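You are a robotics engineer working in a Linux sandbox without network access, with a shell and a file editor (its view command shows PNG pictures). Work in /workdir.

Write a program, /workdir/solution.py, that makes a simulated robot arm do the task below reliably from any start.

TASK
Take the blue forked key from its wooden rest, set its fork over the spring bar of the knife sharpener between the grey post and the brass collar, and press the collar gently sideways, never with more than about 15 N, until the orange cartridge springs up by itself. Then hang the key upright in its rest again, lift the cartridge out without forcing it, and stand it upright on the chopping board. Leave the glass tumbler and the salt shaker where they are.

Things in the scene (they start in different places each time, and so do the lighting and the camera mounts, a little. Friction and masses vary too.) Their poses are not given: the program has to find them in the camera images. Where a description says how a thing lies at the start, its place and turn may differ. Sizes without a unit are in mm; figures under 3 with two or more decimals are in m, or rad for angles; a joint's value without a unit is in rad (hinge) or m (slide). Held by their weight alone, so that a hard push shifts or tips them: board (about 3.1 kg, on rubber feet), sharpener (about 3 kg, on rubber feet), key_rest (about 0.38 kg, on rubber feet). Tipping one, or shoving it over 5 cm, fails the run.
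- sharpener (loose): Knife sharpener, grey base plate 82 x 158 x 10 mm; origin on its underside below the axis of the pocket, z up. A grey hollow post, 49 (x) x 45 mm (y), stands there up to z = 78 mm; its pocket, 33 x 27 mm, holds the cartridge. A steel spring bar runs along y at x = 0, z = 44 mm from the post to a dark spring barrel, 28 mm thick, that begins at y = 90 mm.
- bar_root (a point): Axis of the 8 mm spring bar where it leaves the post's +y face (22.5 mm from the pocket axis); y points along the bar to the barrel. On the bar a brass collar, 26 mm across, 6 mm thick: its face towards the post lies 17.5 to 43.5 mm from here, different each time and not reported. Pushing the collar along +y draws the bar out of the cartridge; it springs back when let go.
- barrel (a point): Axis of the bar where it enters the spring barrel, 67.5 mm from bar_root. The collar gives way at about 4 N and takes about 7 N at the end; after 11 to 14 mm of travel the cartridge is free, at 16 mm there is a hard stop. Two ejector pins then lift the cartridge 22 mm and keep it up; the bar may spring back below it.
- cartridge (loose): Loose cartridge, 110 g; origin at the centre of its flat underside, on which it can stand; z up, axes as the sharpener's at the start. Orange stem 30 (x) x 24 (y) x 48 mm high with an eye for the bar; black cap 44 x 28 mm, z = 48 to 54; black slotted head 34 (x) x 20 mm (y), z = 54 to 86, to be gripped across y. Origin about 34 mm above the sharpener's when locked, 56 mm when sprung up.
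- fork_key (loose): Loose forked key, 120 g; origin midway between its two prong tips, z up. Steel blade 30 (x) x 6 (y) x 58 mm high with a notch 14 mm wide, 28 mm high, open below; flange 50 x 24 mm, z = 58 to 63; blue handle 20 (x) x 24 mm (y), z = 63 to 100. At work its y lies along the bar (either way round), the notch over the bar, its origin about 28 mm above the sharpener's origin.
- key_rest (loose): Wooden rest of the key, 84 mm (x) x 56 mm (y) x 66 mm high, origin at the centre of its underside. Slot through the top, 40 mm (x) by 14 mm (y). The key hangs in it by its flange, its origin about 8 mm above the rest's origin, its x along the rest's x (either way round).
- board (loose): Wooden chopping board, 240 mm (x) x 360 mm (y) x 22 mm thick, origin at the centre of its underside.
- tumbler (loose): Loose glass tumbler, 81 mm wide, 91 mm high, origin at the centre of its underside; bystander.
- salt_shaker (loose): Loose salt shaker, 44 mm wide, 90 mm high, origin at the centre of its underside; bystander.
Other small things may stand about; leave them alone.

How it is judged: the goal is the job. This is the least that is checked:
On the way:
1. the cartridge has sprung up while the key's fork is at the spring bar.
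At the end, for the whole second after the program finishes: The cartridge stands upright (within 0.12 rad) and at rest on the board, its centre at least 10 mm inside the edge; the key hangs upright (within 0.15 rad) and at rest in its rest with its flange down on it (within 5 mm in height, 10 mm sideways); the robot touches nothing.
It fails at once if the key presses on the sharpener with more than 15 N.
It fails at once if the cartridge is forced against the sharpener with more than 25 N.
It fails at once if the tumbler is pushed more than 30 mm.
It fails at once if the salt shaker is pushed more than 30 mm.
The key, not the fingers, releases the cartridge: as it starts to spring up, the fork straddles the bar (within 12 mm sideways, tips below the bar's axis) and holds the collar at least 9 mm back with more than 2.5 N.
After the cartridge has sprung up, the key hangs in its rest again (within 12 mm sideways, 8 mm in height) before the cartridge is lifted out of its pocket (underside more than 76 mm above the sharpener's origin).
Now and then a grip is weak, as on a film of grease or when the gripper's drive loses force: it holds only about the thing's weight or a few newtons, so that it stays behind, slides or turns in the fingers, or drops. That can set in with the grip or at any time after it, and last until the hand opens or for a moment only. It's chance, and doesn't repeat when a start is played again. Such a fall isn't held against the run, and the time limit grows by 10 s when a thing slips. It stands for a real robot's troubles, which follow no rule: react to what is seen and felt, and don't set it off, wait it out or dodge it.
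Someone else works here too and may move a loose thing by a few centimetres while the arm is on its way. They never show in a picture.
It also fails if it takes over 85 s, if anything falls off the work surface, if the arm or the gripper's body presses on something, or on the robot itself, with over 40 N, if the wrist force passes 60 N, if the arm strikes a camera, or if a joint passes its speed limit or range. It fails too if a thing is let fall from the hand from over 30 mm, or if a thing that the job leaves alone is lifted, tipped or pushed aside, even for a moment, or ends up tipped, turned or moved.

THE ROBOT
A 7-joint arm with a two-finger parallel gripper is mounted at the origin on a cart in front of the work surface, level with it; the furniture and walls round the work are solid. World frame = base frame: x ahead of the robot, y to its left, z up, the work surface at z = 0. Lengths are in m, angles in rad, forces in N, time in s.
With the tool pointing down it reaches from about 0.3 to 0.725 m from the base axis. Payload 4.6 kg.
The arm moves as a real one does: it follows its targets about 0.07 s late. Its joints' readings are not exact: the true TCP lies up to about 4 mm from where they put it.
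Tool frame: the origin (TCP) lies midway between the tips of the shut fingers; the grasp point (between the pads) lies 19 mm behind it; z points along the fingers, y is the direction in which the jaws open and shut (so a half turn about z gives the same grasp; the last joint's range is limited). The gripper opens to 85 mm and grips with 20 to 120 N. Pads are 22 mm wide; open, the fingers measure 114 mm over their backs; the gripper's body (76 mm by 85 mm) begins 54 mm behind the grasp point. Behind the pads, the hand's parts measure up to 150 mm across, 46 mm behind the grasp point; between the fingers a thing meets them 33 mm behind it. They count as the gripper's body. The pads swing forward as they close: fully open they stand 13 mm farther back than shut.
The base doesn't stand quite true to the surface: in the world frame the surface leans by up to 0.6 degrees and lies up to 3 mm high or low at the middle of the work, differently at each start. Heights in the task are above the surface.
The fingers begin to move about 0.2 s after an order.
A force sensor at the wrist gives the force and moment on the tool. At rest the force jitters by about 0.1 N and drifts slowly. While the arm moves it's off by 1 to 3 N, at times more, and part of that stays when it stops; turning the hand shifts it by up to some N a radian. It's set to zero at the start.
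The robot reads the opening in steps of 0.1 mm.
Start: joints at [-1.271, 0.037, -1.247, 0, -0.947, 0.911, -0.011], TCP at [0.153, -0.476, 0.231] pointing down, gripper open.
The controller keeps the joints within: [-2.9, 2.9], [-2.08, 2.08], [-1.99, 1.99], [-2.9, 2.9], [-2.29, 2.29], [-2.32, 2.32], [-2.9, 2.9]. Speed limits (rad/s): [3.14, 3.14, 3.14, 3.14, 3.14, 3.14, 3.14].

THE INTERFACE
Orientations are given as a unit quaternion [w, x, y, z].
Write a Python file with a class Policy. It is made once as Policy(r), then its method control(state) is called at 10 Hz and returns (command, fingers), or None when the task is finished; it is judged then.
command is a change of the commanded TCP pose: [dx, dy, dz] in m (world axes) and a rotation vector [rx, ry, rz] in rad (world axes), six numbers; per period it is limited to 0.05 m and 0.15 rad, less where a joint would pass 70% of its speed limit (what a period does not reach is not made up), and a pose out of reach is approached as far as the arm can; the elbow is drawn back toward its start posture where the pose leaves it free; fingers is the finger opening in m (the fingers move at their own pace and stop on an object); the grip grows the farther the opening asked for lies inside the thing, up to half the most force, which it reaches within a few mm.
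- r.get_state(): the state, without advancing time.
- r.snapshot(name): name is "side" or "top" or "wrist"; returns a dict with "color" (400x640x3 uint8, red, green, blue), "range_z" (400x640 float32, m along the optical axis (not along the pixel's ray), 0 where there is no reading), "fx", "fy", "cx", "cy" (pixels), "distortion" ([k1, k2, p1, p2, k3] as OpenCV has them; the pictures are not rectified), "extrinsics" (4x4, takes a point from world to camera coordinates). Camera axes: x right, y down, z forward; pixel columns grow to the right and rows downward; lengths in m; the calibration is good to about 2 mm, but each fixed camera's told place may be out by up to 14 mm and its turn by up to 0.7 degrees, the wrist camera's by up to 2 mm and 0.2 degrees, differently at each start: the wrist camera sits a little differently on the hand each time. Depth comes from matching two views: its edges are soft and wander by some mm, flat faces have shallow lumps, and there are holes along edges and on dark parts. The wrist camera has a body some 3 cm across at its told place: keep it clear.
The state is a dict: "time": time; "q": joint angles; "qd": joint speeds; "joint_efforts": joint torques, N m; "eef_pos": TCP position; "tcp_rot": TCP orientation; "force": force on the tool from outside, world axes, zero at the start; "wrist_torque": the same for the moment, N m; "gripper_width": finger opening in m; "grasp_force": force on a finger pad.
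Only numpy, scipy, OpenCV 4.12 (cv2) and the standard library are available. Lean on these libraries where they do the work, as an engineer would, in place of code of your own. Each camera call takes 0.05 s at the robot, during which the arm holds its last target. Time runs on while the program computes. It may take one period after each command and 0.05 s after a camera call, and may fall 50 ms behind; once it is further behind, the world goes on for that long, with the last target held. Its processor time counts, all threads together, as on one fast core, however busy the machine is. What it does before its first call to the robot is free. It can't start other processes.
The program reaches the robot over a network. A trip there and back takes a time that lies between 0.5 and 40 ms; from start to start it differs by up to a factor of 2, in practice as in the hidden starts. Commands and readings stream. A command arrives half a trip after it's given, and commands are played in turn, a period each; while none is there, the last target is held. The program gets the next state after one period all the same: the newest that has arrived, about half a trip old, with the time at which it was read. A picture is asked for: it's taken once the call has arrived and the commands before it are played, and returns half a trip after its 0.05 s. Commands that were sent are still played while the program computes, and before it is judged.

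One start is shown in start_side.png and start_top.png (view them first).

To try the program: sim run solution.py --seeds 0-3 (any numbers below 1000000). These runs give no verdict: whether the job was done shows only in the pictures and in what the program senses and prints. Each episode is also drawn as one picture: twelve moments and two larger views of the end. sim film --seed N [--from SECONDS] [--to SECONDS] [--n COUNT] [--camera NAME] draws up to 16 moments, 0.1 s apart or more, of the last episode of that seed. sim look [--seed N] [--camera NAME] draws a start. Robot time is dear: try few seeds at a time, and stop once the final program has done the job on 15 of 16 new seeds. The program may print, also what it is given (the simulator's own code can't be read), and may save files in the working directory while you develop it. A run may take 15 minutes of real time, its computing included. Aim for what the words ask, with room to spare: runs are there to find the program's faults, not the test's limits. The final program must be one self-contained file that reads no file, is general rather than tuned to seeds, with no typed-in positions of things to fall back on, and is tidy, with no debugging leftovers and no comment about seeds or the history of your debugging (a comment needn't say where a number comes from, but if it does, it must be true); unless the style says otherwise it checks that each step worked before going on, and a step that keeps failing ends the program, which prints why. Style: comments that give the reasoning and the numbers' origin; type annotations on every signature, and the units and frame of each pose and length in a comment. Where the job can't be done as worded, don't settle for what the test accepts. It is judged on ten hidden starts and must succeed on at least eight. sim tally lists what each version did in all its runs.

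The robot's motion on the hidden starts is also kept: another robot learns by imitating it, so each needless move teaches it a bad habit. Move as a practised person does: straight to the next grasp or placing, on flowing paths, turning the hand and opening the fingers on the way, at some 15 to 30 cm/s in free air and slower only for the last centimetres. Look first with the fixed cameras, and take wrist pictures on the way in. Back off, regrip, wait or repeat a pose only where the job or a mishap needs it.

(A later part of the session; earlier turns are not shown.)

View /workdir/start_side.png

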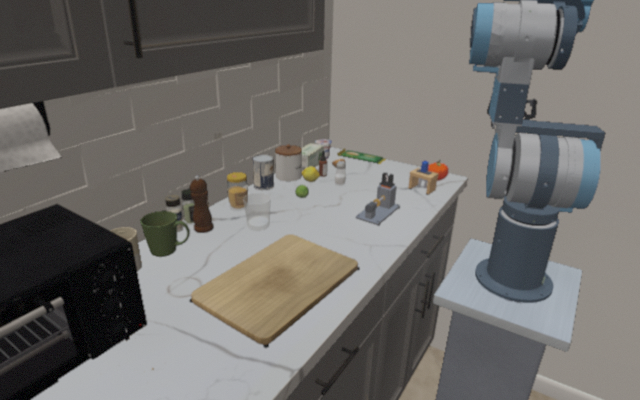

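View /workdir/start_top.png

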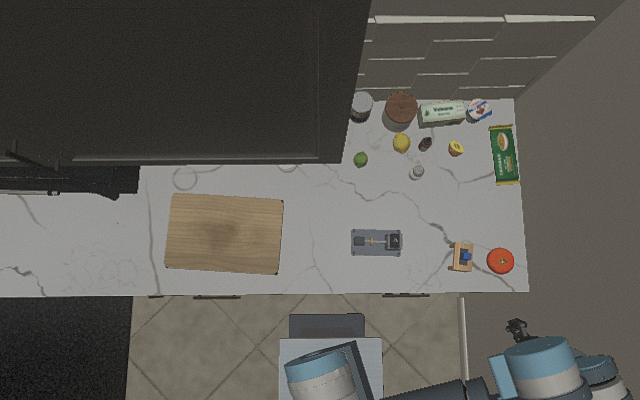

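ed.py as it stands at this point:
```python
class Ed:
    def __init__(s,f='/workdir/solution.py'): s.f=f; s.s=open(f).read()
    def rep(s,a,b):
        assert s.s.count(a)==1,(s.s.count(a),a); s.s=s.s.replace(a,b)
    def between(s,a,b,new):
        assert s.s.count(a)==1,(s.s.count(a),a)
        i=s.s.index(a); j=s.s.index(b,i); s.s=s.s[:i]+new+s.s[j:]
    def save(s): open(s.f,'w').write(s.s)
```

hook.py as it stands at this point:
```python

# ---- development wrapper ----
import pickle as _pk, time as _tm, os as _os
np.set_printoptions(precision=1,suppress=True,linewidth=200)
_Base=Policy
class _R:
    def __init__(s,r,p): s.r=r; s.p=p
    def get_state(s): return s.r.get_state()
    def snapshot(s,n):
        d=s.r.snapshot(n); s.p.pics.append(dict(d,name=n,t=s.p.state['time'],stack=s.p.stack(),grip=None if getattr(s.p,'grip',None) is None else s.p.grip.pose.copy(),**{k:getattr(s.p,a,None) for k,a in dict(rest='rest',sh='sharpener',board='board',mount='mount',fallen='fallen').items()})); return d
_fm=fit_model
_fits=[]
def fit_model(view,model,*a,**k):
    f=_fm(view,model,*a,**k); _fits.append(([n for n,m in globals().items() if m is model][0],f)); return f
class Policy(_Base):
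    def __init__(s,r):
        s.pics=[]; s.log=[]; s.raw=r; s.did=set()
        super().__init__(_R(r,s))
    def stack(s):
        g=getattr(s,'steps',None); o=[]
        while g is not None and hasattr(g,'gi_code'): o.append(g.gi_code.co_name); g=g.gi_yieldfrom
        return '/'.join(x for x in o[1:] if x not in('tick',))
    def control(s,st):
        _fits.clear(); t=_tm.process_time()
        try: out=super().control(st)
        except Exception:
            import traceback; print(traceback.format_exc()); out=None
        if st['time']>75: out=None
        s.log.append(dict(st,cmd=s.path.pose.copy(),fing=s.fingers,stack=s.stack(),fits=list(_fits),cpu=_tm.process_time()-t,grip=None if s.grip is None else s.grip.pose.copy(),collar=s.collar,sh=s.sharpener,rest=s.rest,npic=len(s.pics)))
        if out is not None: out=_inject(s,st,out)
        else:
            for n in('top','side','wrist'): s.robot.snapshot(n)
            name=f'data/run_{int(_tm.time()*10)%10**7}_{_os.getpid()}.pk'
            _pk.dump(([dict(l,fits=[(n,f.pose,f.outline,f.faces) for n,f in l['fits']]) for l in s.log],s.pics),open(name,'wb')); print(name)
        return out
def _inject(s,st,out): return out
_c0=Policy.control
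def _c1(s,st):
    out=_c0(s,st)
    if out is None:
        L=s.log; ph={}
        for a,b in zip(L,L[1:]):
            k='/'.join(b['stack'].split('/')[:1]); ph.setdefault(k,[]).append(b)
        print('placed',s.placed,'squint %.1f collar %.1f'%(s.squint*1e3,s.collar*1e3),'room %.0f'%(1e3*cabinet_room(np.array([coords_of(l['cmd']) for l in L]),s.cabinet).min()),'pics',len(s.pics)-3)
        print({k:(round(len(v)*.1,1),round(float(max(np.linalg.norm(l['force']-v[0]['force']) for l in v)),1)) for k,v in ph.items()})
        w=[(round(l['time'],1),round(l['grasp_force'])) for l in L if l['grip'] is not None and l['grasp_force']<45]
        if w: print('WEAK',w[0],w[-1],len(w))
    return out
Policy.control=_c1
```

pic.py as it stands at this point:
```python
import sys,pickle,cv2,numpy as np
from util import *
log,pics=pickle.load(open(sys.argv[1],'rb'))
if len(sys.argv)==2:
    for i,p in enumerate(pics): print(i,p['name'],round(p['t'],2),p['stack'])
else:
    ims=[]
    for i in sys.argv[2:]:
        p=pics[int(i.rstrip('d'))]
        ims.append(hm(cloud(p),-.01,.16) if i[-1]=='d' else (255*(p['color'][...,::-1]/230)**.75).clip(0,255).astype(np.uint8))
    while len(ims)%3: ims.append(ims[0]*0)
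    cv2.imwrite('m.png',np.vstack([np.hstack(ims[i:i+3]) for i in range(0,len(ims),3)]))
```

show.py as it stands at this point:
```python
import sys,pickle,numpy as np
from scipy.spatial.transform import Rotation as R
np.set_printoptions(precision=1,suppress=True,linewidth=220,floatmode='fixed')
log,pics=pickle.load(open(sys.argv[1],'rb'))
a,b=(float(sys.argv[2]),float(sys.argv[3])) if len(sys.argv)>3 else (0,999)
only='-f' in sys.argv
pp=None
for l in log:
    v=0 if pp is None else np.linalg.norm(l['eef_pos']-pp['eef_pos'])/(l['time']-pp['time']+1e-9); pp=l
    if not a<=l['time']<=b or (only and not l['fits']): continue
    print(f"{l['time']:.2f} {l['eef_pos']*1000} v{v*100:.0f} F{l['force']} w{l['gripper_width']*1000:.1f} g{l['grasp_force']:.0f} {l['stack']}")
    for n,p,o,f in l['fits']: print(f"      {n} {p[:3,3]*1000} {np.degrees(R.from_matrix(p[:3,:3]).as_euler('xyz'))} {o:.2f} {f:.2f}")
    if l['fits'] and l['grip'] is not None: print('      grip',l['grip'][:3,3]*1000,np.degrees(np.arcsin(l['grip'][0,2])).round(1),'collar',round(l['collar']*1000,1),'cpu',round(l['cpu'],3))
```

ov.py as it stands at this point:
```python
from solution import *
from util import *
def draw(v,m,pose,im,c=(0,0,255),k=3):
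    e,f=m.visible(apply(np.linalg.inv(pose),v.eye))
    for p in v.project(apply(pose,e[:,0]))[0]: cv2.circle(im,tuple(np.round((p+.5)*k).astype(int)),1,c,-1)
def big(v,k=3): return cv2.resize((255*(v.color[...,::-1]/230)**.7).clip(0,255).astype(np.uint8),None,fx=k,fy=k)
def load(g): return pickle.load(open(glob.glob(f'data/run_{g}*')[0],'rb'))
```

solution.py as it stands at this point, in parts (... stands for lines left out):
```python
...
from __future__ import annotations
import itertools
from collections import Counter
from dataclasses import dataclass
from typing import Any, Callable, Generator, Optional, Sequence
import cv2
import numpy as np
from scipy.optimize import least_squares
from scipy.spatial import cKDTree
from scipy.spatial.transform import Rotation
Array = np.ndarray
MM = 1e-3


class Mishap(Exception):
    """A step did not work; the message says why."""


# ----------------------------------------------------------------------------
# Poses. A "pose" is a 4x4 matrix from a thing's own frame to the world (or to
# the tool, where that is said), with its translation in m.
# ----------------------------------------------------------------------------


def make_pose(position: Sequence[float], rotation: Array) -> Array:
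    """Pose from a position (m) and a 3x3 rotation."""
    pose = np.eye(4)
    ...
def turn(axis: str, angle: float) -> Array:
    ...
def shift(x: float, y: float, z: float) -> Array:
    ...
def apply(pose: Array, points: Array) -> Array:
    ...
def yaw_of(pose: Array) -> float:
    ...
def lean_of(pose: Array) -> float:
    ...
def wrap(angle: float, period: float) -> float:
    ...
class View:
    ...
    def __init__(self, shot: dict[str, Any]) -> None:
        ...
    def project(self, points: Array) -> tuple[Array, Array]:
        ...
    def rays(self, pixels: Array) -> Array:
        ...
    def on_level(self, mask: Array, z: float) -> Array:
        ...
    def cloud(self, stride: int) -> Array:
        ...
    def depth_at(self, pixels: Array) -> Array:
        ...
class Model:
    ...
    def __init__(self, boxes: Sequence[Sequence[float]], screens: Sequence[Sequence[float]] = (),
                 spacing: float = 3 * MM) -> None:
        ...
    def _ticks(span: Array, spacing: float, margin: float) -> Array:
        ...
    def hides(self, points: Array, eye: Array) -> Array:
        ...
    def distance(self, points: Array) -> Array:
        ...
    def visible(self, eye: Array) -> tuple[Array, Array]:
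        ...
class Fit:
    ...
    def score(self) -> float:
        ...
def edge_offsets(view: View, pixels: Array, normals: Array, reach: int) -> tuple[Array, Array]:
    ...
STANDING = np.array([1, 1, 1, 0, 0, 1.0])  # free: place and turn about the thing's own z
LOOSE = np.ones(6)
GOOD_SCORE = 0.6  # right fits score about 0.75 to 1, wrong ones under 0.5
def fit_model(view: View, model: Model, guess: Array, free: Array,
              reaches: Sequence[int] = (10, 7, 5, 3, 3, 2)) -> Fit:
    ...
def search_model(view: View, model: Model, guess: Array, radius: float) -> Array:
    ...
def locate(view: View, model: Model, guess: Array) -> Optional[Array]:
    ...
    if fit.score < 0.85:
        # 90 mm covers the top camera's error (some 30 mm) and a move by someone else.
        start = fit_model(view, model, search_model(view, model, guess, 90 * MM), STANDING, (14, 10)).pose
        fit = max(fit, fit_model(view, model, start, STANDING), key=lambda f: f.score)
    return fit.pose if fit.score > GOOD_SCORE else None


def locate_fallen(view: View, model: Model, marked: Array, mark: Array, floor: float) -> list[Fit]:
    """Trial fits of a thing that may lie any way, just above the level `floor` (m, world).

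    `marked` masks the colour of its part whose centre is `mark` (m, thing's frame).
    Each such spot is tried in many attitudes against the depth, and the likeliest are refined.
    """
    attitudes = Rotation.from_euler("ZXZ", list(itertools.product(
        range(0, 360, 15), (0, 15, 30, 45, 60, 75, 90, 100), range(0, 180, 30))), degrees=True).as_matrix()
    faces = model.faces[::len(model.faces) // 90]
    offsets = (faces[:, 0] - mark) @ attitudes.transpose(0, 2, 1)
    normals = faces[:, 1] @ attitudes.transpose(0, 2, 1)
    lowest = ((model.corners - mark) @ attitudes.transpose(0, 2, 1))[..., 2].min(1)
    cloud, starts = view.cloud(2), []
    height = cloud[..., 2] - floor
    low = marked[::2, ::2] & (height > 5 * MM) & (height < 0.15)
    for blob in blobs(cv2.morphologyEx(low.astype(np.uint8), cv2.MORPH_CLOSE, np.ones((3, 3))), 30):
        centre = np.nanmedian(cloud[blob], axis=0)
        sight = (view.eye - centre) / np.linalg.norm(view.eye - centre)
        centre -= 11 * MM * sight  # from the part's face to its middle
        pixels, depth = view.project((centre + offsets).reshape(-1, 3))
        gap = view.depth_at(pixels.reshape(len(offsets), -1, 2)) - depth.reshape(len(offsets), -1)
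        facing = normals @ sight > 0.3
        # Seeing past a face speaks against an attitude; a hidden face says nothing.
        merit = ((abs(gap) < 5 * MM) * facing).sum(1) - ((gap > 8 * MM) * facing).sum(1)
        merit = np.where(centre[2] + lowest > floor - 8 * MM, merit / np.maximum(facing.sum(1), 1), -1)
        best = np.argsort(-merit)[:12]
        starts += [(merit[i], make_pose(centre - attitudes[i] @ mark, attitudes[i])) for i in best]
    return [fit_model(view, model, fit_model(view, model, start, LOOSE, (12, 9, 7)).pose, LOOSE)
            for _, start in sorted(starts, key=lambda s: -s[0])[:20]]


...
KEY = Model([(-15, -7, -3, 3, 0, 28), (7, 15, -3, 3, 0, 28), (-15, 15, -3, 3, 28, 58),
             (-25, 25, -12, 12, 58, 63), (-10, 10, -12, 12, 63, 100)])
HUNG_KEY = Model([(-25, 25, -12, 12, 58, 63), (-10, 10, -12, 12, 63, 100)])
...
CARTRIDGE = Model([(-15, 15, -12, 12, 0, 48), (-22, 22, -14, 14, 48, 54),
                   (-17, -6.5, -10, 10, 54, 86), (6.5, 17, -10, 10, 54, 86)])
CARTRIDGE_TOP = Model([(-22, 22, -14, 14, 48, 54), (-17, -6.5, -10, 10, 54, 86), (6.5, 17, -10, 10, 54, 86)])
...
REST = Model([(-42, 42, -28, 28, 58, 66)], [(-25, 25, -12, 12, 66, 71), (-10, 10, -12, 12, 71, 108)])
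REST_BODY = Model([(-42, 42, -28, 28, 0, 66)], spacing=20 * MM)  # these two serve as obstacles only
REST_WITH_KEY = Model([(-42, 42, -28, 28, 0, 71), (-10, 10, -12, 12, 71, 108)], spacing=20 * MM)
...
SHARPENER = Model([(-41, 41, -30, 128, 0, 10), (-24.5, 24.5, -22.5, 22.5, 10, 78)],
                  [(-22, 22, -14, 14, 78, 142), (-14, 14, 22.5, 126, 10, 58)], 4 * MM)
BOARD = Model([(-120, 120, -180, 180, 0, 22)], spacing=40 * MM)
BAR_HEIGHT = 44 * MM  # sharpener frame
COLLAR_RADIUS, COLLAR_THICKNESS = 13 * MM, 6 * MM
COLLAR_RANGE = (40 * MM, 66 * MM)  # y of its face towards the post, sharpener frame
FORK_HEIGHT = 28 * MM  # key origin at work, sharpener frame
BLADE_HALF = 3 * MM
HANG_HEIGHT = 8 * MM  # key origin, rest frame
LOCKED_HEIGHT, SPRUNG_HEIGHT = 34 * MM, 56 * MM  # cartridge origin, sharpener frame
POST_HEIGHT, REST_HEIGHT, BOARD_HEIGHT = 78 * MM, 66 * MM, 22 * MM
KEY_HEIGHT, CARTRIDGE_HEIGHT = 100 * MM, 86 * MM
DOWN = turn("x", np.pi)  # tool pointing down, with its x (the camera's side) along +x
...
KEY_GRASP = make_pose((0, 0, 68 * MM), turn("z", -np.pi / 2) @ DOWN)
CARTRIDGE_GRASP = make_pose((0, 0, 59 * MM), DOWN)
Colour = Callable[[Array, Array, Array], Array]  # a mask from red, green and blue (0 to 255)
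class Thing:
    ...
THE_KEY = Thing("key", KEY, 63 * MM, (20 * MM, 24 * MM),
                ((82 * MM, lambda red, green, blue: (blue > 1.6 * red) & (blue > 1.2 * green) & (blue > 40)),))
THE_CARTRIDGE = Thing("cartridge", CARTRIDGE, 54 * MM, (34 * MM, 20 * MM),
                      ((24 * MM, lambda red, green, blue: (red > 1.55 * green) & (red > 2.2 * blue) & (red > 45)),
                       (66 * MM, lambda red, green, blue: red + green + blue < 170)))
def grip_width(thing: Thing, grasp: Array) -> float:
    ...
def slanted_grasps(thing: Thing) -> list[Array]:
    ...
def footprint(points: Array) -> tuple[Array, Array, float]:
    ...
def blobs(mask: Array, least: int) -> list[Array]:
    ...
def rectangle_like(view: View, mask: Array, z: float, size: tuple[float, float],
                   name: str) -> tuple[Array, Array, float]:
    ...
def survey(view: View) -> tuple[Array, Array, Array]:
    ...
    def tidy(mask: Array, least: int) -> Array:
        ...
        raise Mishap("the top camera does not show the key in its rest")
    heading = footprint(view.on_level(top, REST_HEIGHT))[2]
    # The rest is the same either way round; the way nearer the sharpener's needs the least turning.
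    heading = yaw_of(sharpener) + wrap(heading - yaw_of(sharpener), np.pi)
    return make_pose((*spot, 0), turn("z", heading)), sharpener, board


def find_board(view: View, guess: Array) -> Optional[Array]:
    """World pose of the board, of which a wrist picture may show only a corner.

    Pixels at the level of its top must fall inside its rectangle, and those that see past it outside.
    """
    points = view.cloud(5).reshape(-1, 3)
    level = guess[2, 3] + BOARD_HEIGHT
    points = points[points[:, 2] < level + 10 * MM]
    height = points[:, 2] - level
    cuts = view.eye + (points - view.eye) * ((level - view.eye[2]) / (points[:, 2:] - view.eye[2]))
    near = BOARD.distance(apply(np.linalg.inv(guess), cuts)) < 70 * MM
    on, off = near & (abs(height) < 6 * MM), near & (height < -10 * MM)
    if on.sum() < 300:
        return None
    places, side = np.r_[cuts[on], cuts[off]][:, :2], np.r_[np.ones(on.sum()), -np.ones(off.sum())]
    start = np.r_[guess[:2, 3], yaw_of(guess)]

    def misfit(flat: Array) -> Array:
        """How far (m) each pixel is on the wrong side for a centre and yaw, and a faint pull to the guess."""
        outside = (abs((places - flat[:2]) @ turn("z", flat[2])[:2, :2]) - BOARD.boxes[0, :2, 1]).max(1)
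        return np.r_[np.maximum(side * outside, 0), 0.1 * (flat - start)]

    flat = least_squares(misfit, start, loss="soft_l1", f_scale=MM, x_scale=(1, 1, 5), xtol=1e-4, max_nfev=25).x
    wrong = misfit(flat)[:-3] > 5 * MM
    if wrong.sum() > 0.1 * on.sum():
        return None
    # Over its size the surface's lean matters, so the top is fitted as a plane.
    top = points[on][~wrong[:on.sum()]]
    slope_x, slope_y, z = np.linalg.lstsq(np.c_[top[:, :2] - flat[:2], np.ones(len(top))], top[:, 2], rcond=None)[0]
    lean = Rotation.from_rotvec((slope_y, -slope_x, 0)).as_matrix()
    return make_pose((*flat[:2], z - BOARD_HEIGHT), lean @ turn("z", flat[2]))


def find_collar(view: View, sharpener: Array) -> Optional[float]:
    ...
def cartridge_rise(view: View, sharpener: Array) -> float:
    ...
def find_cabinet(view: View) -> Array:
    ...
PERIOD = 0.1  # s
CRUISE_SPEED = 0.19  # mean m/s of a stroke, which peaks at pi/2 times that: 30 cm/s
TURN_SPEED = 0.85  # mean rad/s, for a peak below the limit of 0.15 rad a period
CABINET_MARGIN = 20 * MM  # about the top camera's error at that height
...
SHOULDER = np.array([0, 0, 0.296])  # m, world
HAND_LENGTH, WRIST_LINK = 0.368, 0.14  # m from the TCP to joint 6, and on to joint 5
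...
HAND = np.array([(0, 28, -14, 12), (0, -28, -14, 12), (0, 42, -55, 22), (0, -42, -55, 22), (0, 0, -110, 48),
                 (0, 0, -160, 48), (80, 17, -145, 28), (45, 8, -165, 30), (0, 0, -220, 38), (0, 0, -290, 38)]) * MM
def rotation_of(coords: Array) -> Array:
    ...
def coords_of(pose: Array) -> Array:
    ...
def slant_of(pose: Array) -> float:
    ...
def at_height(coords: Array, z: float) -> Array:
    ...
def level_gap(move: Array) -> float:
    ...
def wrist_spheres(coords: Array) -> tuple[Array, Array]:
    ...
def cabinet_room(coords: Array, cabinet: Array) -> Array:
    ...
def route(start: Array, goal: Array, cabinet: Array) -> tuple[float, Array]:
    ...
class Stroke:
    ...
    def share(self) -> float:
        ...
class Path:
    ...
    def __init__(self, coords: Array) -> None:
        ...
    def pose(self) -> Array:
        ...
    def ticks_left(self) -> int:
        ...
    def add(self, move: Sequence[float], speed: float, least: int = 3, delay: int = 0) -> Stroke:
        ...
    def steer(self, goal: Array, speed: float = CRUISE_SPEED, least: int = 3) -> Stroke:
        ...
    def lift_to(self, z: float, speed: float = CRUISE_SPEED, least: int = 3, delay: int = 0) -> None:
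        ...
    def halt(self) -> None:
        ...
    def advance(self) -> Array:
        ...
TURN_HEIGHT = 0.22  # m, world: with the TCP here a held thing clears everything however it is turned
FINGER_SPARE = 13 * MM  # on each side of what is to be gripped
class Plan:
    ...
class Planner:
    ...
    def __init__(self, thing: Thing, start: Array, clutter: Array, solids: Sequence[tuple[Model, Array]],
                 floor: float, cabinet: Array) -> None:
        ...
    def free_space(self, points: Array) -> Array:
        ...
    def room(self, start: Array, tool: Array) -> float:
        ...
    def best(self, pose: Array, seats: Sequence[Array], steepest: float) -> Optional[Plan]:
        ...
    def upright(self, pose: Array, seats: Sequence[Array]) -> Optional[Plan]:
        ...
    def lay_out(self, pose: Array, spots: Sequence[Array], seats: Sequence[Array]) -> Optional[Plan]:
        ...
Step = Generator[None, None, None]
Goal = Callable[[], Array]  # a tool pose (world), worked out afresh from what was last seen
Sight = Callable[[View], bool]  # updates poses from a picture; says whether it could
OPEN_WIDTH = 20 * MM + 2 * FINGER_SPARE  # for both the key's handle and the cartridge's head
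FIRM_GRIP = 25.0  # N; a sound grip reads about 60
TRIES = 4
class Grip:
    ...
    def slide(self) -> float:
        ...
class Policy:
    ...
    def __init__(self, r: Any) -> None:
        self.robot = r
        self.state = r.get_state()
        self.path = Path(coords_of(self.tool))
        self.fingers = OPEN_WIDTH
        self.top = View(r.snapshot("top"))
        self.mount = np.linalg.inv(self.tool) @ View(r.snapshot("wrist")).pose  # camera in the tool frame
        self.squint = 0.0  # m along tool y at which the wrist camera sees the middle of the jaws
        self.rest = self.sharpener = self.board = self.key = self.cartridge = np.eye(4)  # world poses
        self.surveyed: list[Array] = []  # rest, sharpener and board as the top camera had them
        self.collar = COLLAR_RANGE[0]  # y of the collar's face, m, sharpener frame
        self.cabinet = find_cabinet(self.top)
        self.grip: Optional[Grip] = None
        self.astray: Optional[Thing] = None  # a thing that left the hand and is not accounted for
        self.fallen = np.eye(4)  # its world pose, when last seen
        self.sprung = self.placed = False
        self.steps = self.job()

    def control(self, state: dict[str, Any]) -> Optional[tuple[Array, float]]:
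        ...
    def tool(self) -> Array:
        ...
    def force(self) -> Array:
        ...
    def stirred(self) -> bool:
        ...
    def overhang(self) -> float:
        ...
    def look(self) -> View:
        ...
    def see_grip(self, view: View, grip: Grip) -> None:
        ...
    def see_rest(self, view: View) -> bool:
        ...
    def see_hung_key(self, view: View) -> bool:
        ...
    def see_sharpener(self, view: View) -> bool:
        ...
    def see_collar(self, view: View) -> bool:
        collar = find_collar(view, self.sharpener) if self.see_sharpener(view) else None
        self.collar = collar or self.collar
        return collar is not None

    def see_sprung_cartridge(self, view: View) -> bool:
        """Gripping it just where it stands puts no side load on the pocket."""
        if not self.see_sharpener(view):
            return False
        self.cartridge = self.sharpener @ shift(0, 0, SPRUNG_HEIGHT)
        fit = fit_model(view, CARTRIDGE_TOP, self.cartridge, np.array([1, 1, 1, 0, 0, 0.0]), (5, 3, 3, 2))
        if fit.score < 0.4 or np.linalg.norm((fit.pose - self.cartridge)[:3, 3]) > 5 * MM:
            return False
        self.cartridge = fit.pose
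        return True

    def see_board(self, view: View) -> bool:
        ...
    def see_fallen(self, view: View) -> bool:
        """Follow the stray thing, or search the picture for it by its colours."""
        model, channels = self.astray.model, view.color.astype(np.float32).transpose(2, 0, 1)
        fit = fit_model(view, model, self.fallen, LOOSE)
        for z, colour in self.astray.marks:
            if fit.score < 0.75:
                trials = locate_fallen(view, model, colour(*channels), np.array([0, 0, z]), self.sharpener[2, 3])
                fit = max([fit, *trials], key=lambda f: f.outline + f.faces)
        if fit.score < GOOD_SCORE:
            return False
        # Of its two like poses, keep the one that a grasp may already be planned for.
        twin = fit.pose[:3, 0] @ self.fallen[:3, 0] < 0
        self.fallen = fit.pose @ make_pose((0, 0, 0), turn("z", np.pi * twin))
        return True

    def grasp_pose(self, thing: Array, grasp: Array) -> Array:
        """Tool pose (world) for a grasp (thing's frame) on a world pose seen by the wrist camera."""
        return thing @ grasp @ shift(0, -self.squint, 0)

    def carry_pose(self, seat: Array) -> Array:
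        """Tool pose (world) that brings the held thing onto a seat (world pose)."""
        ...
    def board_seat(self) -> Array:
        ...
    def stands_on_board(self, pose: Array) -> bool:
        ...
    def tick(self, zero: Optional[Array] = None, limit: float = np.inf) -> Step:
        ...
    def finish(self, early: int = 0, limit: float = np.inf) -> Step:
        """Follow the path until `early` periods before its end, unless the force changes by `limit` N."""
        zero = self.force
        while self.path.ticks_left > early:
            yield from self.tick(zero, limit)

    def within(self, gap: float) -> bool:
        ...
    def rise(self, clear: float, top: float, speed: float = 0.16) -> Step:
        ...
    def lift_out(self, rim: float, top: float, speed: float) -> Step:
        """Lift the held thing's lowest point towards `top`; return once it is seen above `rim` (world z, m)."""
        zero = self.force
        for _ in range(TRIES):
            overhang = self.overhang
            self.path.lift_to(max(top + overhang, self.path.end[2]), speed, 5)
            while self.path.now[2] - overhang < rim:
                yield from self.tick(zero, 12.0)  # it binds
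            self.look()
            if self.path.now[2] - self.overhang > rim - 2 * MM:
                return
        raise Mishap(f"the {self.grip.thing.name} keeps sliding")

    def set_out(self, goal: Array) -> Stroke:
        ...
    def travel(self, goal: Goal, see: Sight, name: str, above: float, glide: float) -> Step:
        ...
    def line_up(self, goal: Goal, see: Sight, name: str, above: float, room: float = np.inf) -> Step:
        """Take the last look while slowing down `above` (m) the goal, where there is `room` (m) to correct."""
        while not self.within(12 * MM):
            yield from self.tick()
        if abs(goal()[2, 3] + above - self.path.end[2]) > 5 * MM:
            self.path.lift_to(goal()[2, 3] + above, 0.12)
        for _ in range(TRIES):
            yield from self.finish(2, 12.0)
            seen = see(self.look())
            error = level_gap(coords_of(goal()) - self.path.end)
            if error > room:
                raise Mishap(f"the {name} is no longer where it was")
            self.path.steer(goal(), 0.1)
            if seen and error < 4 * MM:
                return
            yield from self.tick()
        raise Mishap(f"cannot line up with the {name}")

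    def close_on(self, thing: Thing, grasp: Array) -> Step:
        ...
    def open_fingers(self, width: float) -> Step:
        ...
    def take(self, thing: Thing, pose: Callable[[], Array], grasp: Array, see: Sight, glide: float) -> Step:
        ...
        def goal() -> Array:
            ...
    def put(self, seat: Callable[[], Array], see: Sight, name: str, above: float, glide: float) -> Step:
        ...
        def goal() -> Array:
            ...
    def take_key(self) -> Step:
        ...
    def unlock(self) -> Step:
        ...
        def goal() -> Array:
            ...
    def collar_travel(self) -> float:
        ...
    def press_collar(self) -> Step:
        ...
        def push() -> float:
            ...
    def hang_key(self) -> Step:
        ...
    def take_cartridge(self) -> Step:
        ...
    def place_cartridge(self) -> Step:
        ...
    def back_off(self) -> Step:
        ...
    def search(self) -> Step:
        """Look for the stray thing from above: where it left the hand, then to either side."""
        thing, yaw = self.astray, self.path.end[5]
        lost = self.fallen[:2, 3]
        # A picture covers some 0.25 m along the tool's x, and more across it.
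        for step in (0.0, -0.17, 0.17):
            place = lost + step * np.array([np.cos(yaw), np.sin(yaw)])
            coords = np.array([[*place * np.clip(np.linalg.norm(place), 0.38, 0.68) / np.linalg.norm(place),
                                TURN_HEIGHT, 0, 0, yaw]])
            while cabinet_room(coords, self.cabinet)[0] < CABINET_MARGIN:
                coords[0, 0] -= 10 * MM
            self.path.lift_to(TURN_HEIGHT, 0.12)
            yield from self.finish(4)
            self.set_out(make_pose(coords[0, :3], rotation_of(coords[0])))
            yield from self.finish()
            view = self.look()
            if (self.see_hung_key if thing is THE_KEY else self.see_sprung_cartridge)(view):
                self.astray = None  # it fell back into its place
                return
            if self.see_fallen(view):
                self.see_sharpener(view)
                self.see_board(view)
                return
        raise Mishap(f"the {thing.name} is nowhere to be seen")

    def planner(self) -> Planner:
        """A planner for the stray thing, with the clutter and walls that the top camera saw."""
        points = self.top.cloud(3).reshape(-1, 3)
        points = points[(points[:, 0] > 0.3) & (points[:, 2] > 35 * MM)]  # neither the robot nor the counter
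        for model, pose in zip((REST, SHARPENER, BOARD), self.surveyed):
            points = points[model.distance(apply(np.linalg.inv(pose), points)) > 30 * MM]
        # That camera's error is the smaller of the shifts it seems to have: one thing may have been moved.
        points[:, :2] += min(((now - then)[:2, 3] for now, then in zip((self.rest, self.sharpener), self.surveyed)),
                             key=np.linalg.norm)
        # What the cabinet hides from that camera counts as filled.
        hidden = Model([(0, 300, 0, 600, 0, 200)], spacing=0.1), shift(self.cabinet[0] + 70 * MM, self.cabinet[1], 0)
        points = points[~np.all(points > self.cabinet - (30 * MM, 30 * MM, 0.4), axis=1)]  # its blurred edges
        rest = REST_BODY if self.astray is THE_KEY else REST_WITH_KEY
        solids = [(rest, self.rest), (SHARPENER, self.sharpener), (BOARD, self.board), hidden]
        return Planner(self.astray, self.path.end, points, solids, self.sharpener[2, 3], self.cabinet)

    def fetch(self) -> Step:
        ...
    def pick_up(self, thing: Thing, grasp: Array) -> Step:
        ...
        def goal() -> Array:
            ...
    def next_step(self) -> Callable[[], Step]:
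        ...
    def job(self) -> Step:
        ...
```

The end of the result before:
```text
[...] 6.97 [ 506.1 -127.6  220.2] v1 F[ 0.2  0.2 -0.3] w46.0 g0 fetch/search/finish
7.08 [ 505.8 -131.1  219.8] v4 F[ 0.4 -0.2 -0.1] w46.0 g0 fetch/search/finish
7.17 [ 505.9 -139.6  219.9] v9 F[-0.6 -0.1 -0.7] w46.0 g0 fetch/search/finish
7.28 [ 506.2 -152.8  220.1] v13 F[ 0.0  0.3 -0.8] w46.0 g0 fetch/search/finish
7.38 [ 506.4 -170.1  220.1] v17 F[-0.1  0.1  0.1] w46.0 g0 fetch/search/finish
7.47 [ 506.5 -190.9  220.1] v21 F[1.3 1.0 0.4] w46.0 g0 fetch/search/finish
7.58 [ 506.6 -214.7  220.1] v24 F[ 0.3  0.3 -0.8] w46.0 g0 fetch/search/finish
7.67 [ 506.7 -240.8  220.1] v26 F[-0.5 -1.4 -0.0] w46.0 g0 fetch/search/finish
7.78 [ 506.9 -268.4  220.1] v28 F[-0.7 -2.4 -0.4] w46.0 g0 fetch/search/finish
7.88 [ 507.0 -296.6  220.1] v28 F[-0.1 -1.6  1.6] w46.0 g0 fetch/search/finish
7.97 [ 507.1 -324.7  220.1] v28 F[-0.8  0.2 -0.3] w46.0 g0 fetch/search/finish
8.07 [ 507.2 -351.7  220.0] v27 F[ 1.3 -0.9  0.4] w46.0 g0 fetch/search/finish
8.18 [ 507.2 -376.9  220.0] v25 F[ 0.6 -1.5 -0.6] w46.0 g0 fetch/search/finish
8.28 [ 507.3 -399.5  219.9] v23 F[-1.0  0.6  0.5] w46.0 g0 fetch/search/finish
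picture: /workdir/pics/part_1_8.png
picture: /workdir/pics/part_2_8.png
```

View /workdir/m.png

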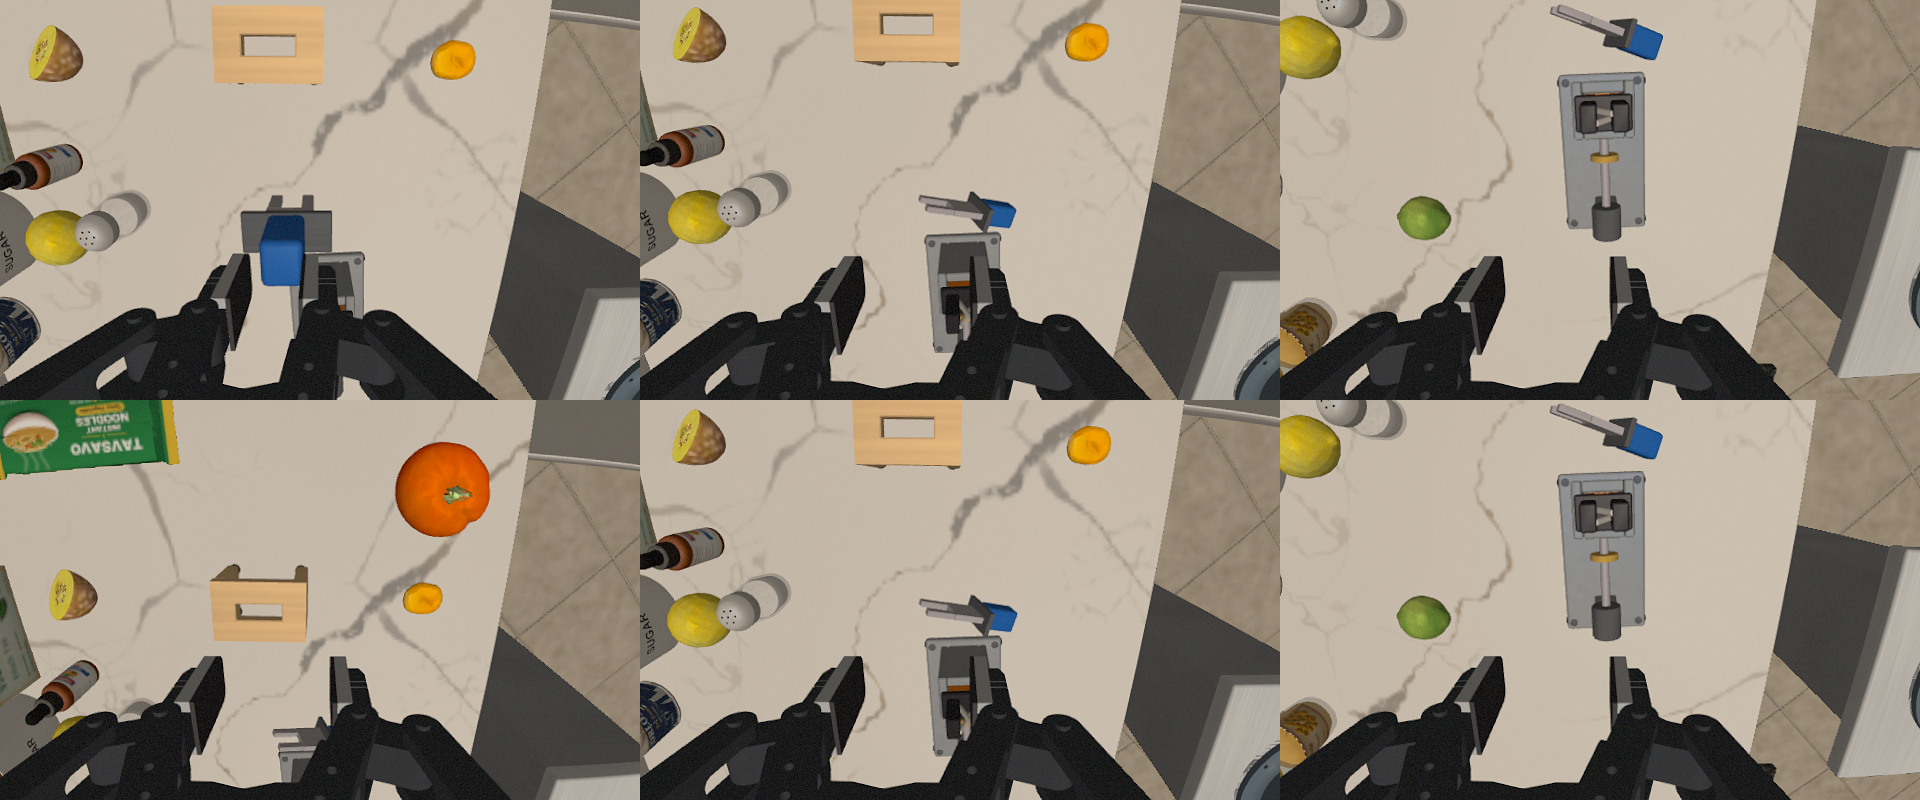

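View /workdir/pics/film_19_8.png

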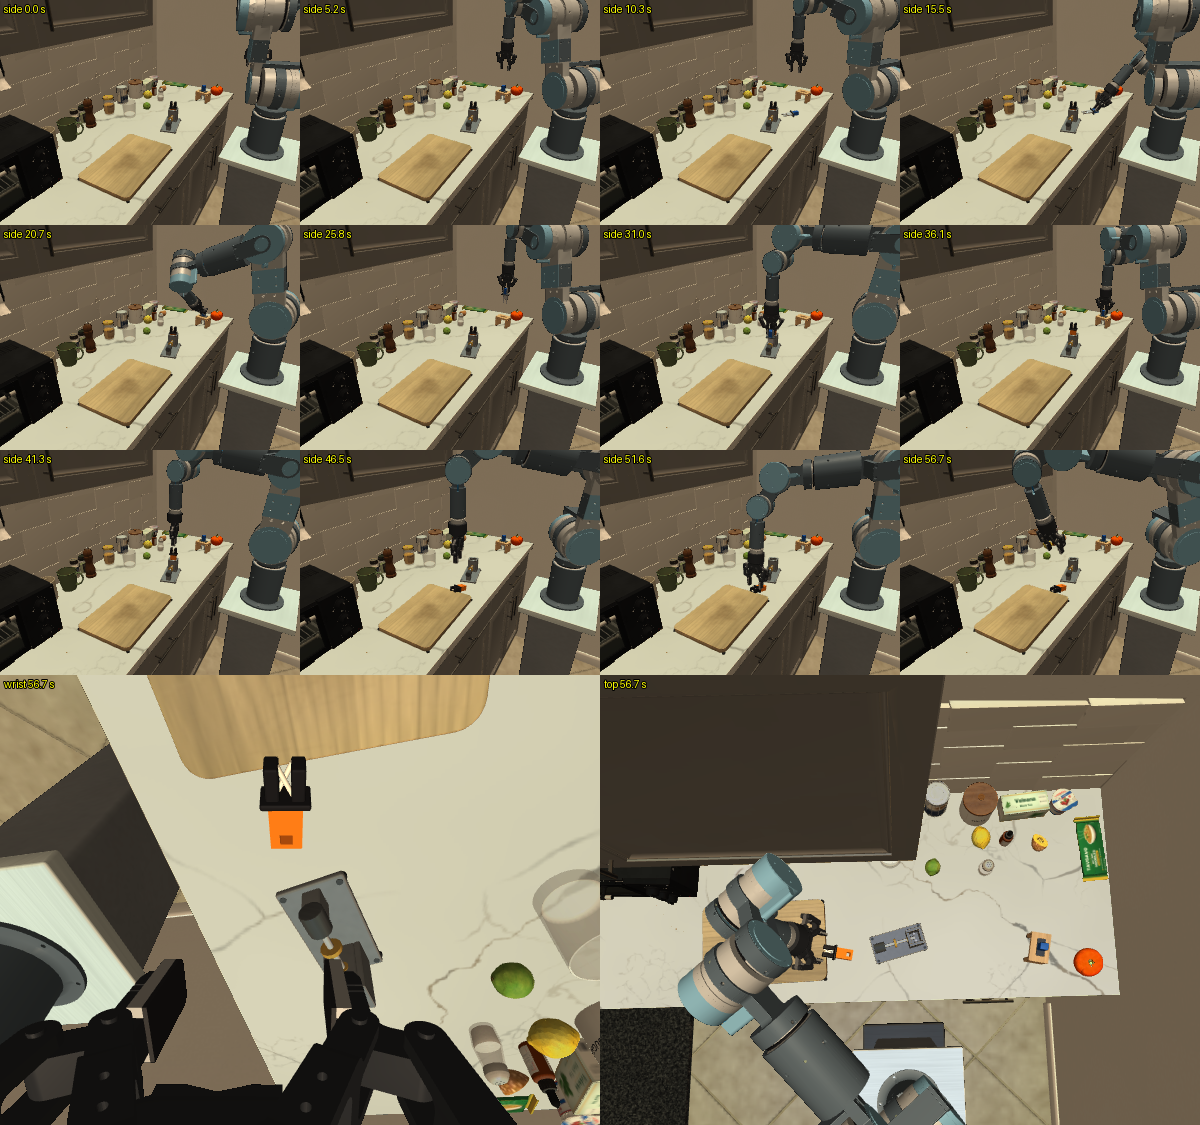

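```bash
cd /workdir; python3 - <<'E'
from ed import Ed
e=Ed()
e.between("def locate_fallen(","# -----------------------------------------",'''ATTITUDES = Rotation.from_euler("ZXZ", list(itertools.product(
    range(0, 360, 15), (0, 15, 30, 45, 60, 72, 82, 92, 110), (0, 45, 90, 135))), degrees=True).as_matrix()


def locate_fallen(view: View, model: Model, marked: Array, mark: Array, floor: float,
                  others: Sequence[tuple[Model, Array]]) -> list[Fit]:
    """Trial fits of a thing that may lie any way on the level `floor` (m, world) or on other things.

    `marked` masks the colour of its part whose centre is `mark` (m, thing's frame). About each such
    spot the model is tried in many attitudes, and those that explain the depth best are refined.
    """
    cloud = view.cloud(2)
    free = (cloud[..., 2] > floor + 6 * MM) & (cloud[..., 2] < floor + 0.15)
    for other, pose in others:
        free[free] = other.distance(apply(np.linalg.inv(pose), cloud[free])) > 3 * MM
    hull = (0.6 * model.corners + 0.4 * np.repeat(model.boxes.mean(2), 8, axis=0) - mark) @ ATTITUDES.transpose(0, 2, 1)
    starts = []
    for blob in blobs(cv2.morphologyEx((marked[::2, ::2] & free).astype(np.uint8), cv2.MORPH_CLOSE, np.ones((3, 3))), 30):
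        centre = np.nanmedian(cloud[blob], axis=0)
        centre += 11 * MM * (centre - view.eye) / np.linalg.norm(centre - view.eye)  # from its face to its middle
        near = cloud[free & (np.linalg.norm(cloud - centre, axis=2) < 90 * MM)] - centre
        near = near[::len(near) // 100 + 1]
        explained = (model.distance(near @ ATTITUDES + mark) < 3 * MM).mean(1)
        # Wherever the camera sees past a point within the model, the attitude is wrong.
        pixels, depth = view.project((centre + hull).reshape(-1, 3))
        seen_past = view.depth_at(pixels.reshape(len(hull), -1, 2)) > depth.reshape(len(hull), -1) + 6 * MM
        merit = explained - (seen_past | (centre[2] + hull[..., 2] < floor)).mean(1)
        starts += [(merit[i], make_pose(centre - ATTITUDES[i] @ mark, ATTITUDES[i])) for i in np.argsort(-merit)[:14]]
    fits = []
    for _, pose in sorted(starts, key=lambda start: -start[0])[:20]:
        mm = view.matrix[0, 0] * MM / np.linalg.norm(pose[:3, 3] - view.eye)  # px per mm
        pose = fit_model(view, model, pose, LOOSE, [int(reach * mm) for reach in (10, 8, 6, 6)]).pose
        fits.append(fit_model(view, model, pose, LOOSE, (7, 5, 5, 3, 3, 2)))
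    return fits


''')
e.rep('''                trials = locate_fallen(view, model, colour(*channels), np.array([0, 0, z]), self.sharpener[2, 3])
''','''                trials = locate_fallen(view, model, colour(*channels), np.array([0, 0, z]),
                                       counter_level(view, self.rest[2, 3]), self.solids())
''')
e.rep('''def find_board(''','''def counter_level(view: View, guess: float) -> float:
    """World z (m) of the counter in a wrist picture, from a guess good to some mm."""
    z = view.cloud(8)[..., 2]
    z = z[abs(z - guess) < 10 * MM]
    return float(np.median(z)) if len(z) > 50 else guess


def find_board(''')
e.rep('''    def grasp_pose(''','''    def solids(self) -> list[tuple[Model, Array]]:
        """The things that a stray thing may lie against, with their world poses."""
        rest = REST_BODY if self.astray is THE_KEY else REST_WITH_KEY
        return [(rest, self.rest), (SHARPENER, self.sharpener), (BOARD, self.board)]

    def grasp_pose(''')
e.rep('''        rest = REST_BODY if self.astray is THE_KEY else REST_WITH_KEY
        solids = [(rest, self.rest), (SHARPENER, self.sharpener), (BOARD, self.board), hidden]
        return Planner(self.astray, self.path.end, points, solids, self.sharpener[2, 3], self.cabinet)''','''        return Planner(self.astray, self.path.end, points, [*self.solids(), hidden], floor, self.cabinet)''')
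e.rep('''    def planner(self) -> Planner:
        """A planner for the stray thing, with the clutter and walls that the top camera saw."""''','''    def planner(self) -> Planner:
        """A planner for the stray thing, with the clutter and walls that the top camera saw."""
        floor = self.floor''')
e.rep("counter_level(view, self.rest[2, 3]), self.solids())","self.floor, self.solids())")
e.rep("        floor = self.floor\n","")
e.rep("hidden], floor, self","hidden], self.floor, self")
e.rep("        self.sprung = self.placed = False\n","        self.floor = 0.0  # world z of the counter round it, m\n        self.sprung = self.placed = False\n")
e.rep('''            if self.see_fallen(view):
                self.see_sharpener(view)
                self.see_board(view)
                return''','''            self.see_sharpener(view)
            self.see_board(view)
            self.floor = counter_level(view, self.rest[2, 3])
            if self.see_fallen(view):
                return''')
e.rep('''        zero = self.force
        for _ in range(TRIES):
            overhang = self.overhang
            self.path.lift_to(max(top + overhang, self.path.end[2]), speed, 5)
''','''        for _ in range(TRIES):
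            overhang = self.overhang
            self.path.lift_to(max(top + overhang, self.path.end[2]), speed, 5)
            yield from self.tick()  # relieves the pressure on its seat that closing the fingers leaves
            zero = self.force
''')
e.save()
s=open('hook.py').read()
s=s.replace("s.pics=[]; s.log=[];","s.name=f'data/run_{int(_tm.time()*10)%10**7}_{_os.getpid()}.pk'; s.fh=open(s.name,'wb'); s.np=0; print(s.name); s.pics=[]; s.log=[];")
s=s.replace("""            name=f'data/run_{int(_tm.time()*10)%10**7}_{_os.getpid()}.pk'
            _pk.dump(([dict(l,fits=[(n,f.pose,f.outline,f.faces) for n,f in l['fits']]) for l in s.log],s.pics),open(name,'wb')); print(name)
""","""        l=s.log[-1]; _pk.dump(([dict(l,fits=[(n,f.pose,f.outline,f.faces) for n,f in l['fits']])],s.pics[s.np:]),s.fh); s.np=len(s.pics); s.fh.flush()
""").replace("st['time']>75","st['time']>200")
open('hook.py','w').write(s)
open('ld.py','w').write('''import pickle,glob
def load(g):
    f=open(g if str(g).endswith('.pk') else glob.glob(f'data/run_{g}*')[0],'rb'); L=[];P=[]
    while True:
        try: a,b=pickle.load(f)
        except Exception: return L,P
        L+=a;P+=b
''')
for f in('show.py','pic.py'):
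    s=open(f).read().replace("pickle.load(open(sys.argv[1],'rb'))","__import__('ld').load(sys.argv[1])").replace("for n,p,o,f in l['fits']:","for n,p,o,f in (l['fits'] if len(l['fits'])<8 else sorted(l['fits'],key=lambda x:-x[2]-x[3])[:4]):"); open(f,'w').write(s)
s=open('ov.py').read().replace("def load(g): return pickle.load(open(glob.glob(f'data/run_{g}*')[0],'rb'))","from ld import load"); open('ov.py','w').write(s)
E
cat > t5.py <<'E'
from ov import *
import time,sys
np.set_printoptions(precision=1,suppress=True,linewidth=200)
def test(g,i,thing):
    log,pics=load(g); p=pics[i]; v=View(p); fl=counter_level(v,p['rest'][2,3])
    sh=locate(v,SHARPENER,p['sh']); sh=p['sh'] if sh is None else sh
    t=time.process_time(); fits=[]
    for z,c in thing.marks: fits+=locate_fallen(v,thing.model,c(*v.color.astype(np.float32).transpose(2,0,1)),np.array([0,0,z]),fl,[(REST_BODY,p['rest']),(SHARPENER,sh),(BOARD,p['board'])])
    fits.sort(key=lambda f:-f.outline-f.faces)
    print(g,i,round(time.process_time()-t,2),[(f.pose[:3,3]*1000,np.degrees(Rotation.from_matrix(f.pose[:3,:3]).as_euler('ZXZ')),round(f.outline,2),round(f.faces,2)) for f in fits[:1]],[round(f.score,2) for f in fits[:8]])
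    im=big(v,3)
    if fits: draw(v,thing.model,fits[0].pose,im)
    u,w=np.clip(v.project(apply(fits[0].pose,np.array([[0,0,.05]])))[0][0]*3,(240,200),(1680,1000)).astype(int) if fits else (900,600)
    return im[w-200:w+200,u-240:u+240]
if __name__=='__main__':
    o=[test(2199771,i,THE_KEY) for i in (6,7,9)]+[test(g,-1,THE_CARTRIDGE) for g in (2185869,2190341,2190459,2190461,2190797)]
    cv2.imwrite('m.png',np.vstack([np.hstack(o[:4]),np.hstack(o[4:])]))
E
OMP_NUM_THREADS=1 python3 t5.py 2>&1 | sed 's/array//g'
```

View /workdir/m.png

```text
2199771 6 0.17 [(([ 531.3, -266.3,   41.6]), ([-103.6,  114. ,   89.1]), 0.81, 0.94)] [0.81, 0.76, 0.66, 0.6, 0.36, 0.31, 0.39, 0.36]
2199771 7 0.24 [(([ 533.8, -267. ,   41.7]), ([-103.8,  113.5,   90.1]), 0.94, 0.89)] [0.89, 0.55, 0.43, 0.26, 0.26, 0.22, 0.18, 0.27]
2199771 9 0.27 [(([ 531.3, -266.2,   41.5]), ([-103.5,  113.6,   89.1]), 0.82, 0.97)] [0.82, 0.76, 0.73, 0.46, 0.41, 0.46, 0.33, 0.36]
2185869 -1 0.53 [(([371.9, 171.5,  21.3]), ([ 59.6,   3.2, -45.3]), 0.56, 0.8)] [0.56, 0.56, 0.56, 0.56, 0.53, 0.53, 0.53, 0.53]
2190341 -1 0.64 [(([488.3, 145.1,  18.4]), ([-113.9,    3.9,   92.5]), 0.56, 0.54)] [0.54, 0.3, 0.3, 0.3, 0.3, 0.3, 0.3, 0.3]
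2190459 -1 0.53 [(([406.1, 203.9,  22.1]), ([  87.8,    1.1, -100. ]), 0.81, 0.91)] [0.81, 0.81, 0.81, 0.81, 0.81, 0.81, 0.57, 0.48]
2190461 -1 0.66 [(([368.9, 117.7,  21.6]), ([ 58.5,   0.4, -43.8]), 0.7, 0.84)] [0.7, 0.7, 0.7, 0.7, 0.7, 0.7, 0.7, 0.7]
2190797 -1 0.67 [(([365.9, 211.8,  25.2]), ([ 85.7,   1.2, -91.8]), 0.96, 0.91)] [0.91, 0.91, 0.91, 0.91, 0.91, 0.91, 0.91, 0.91]
```

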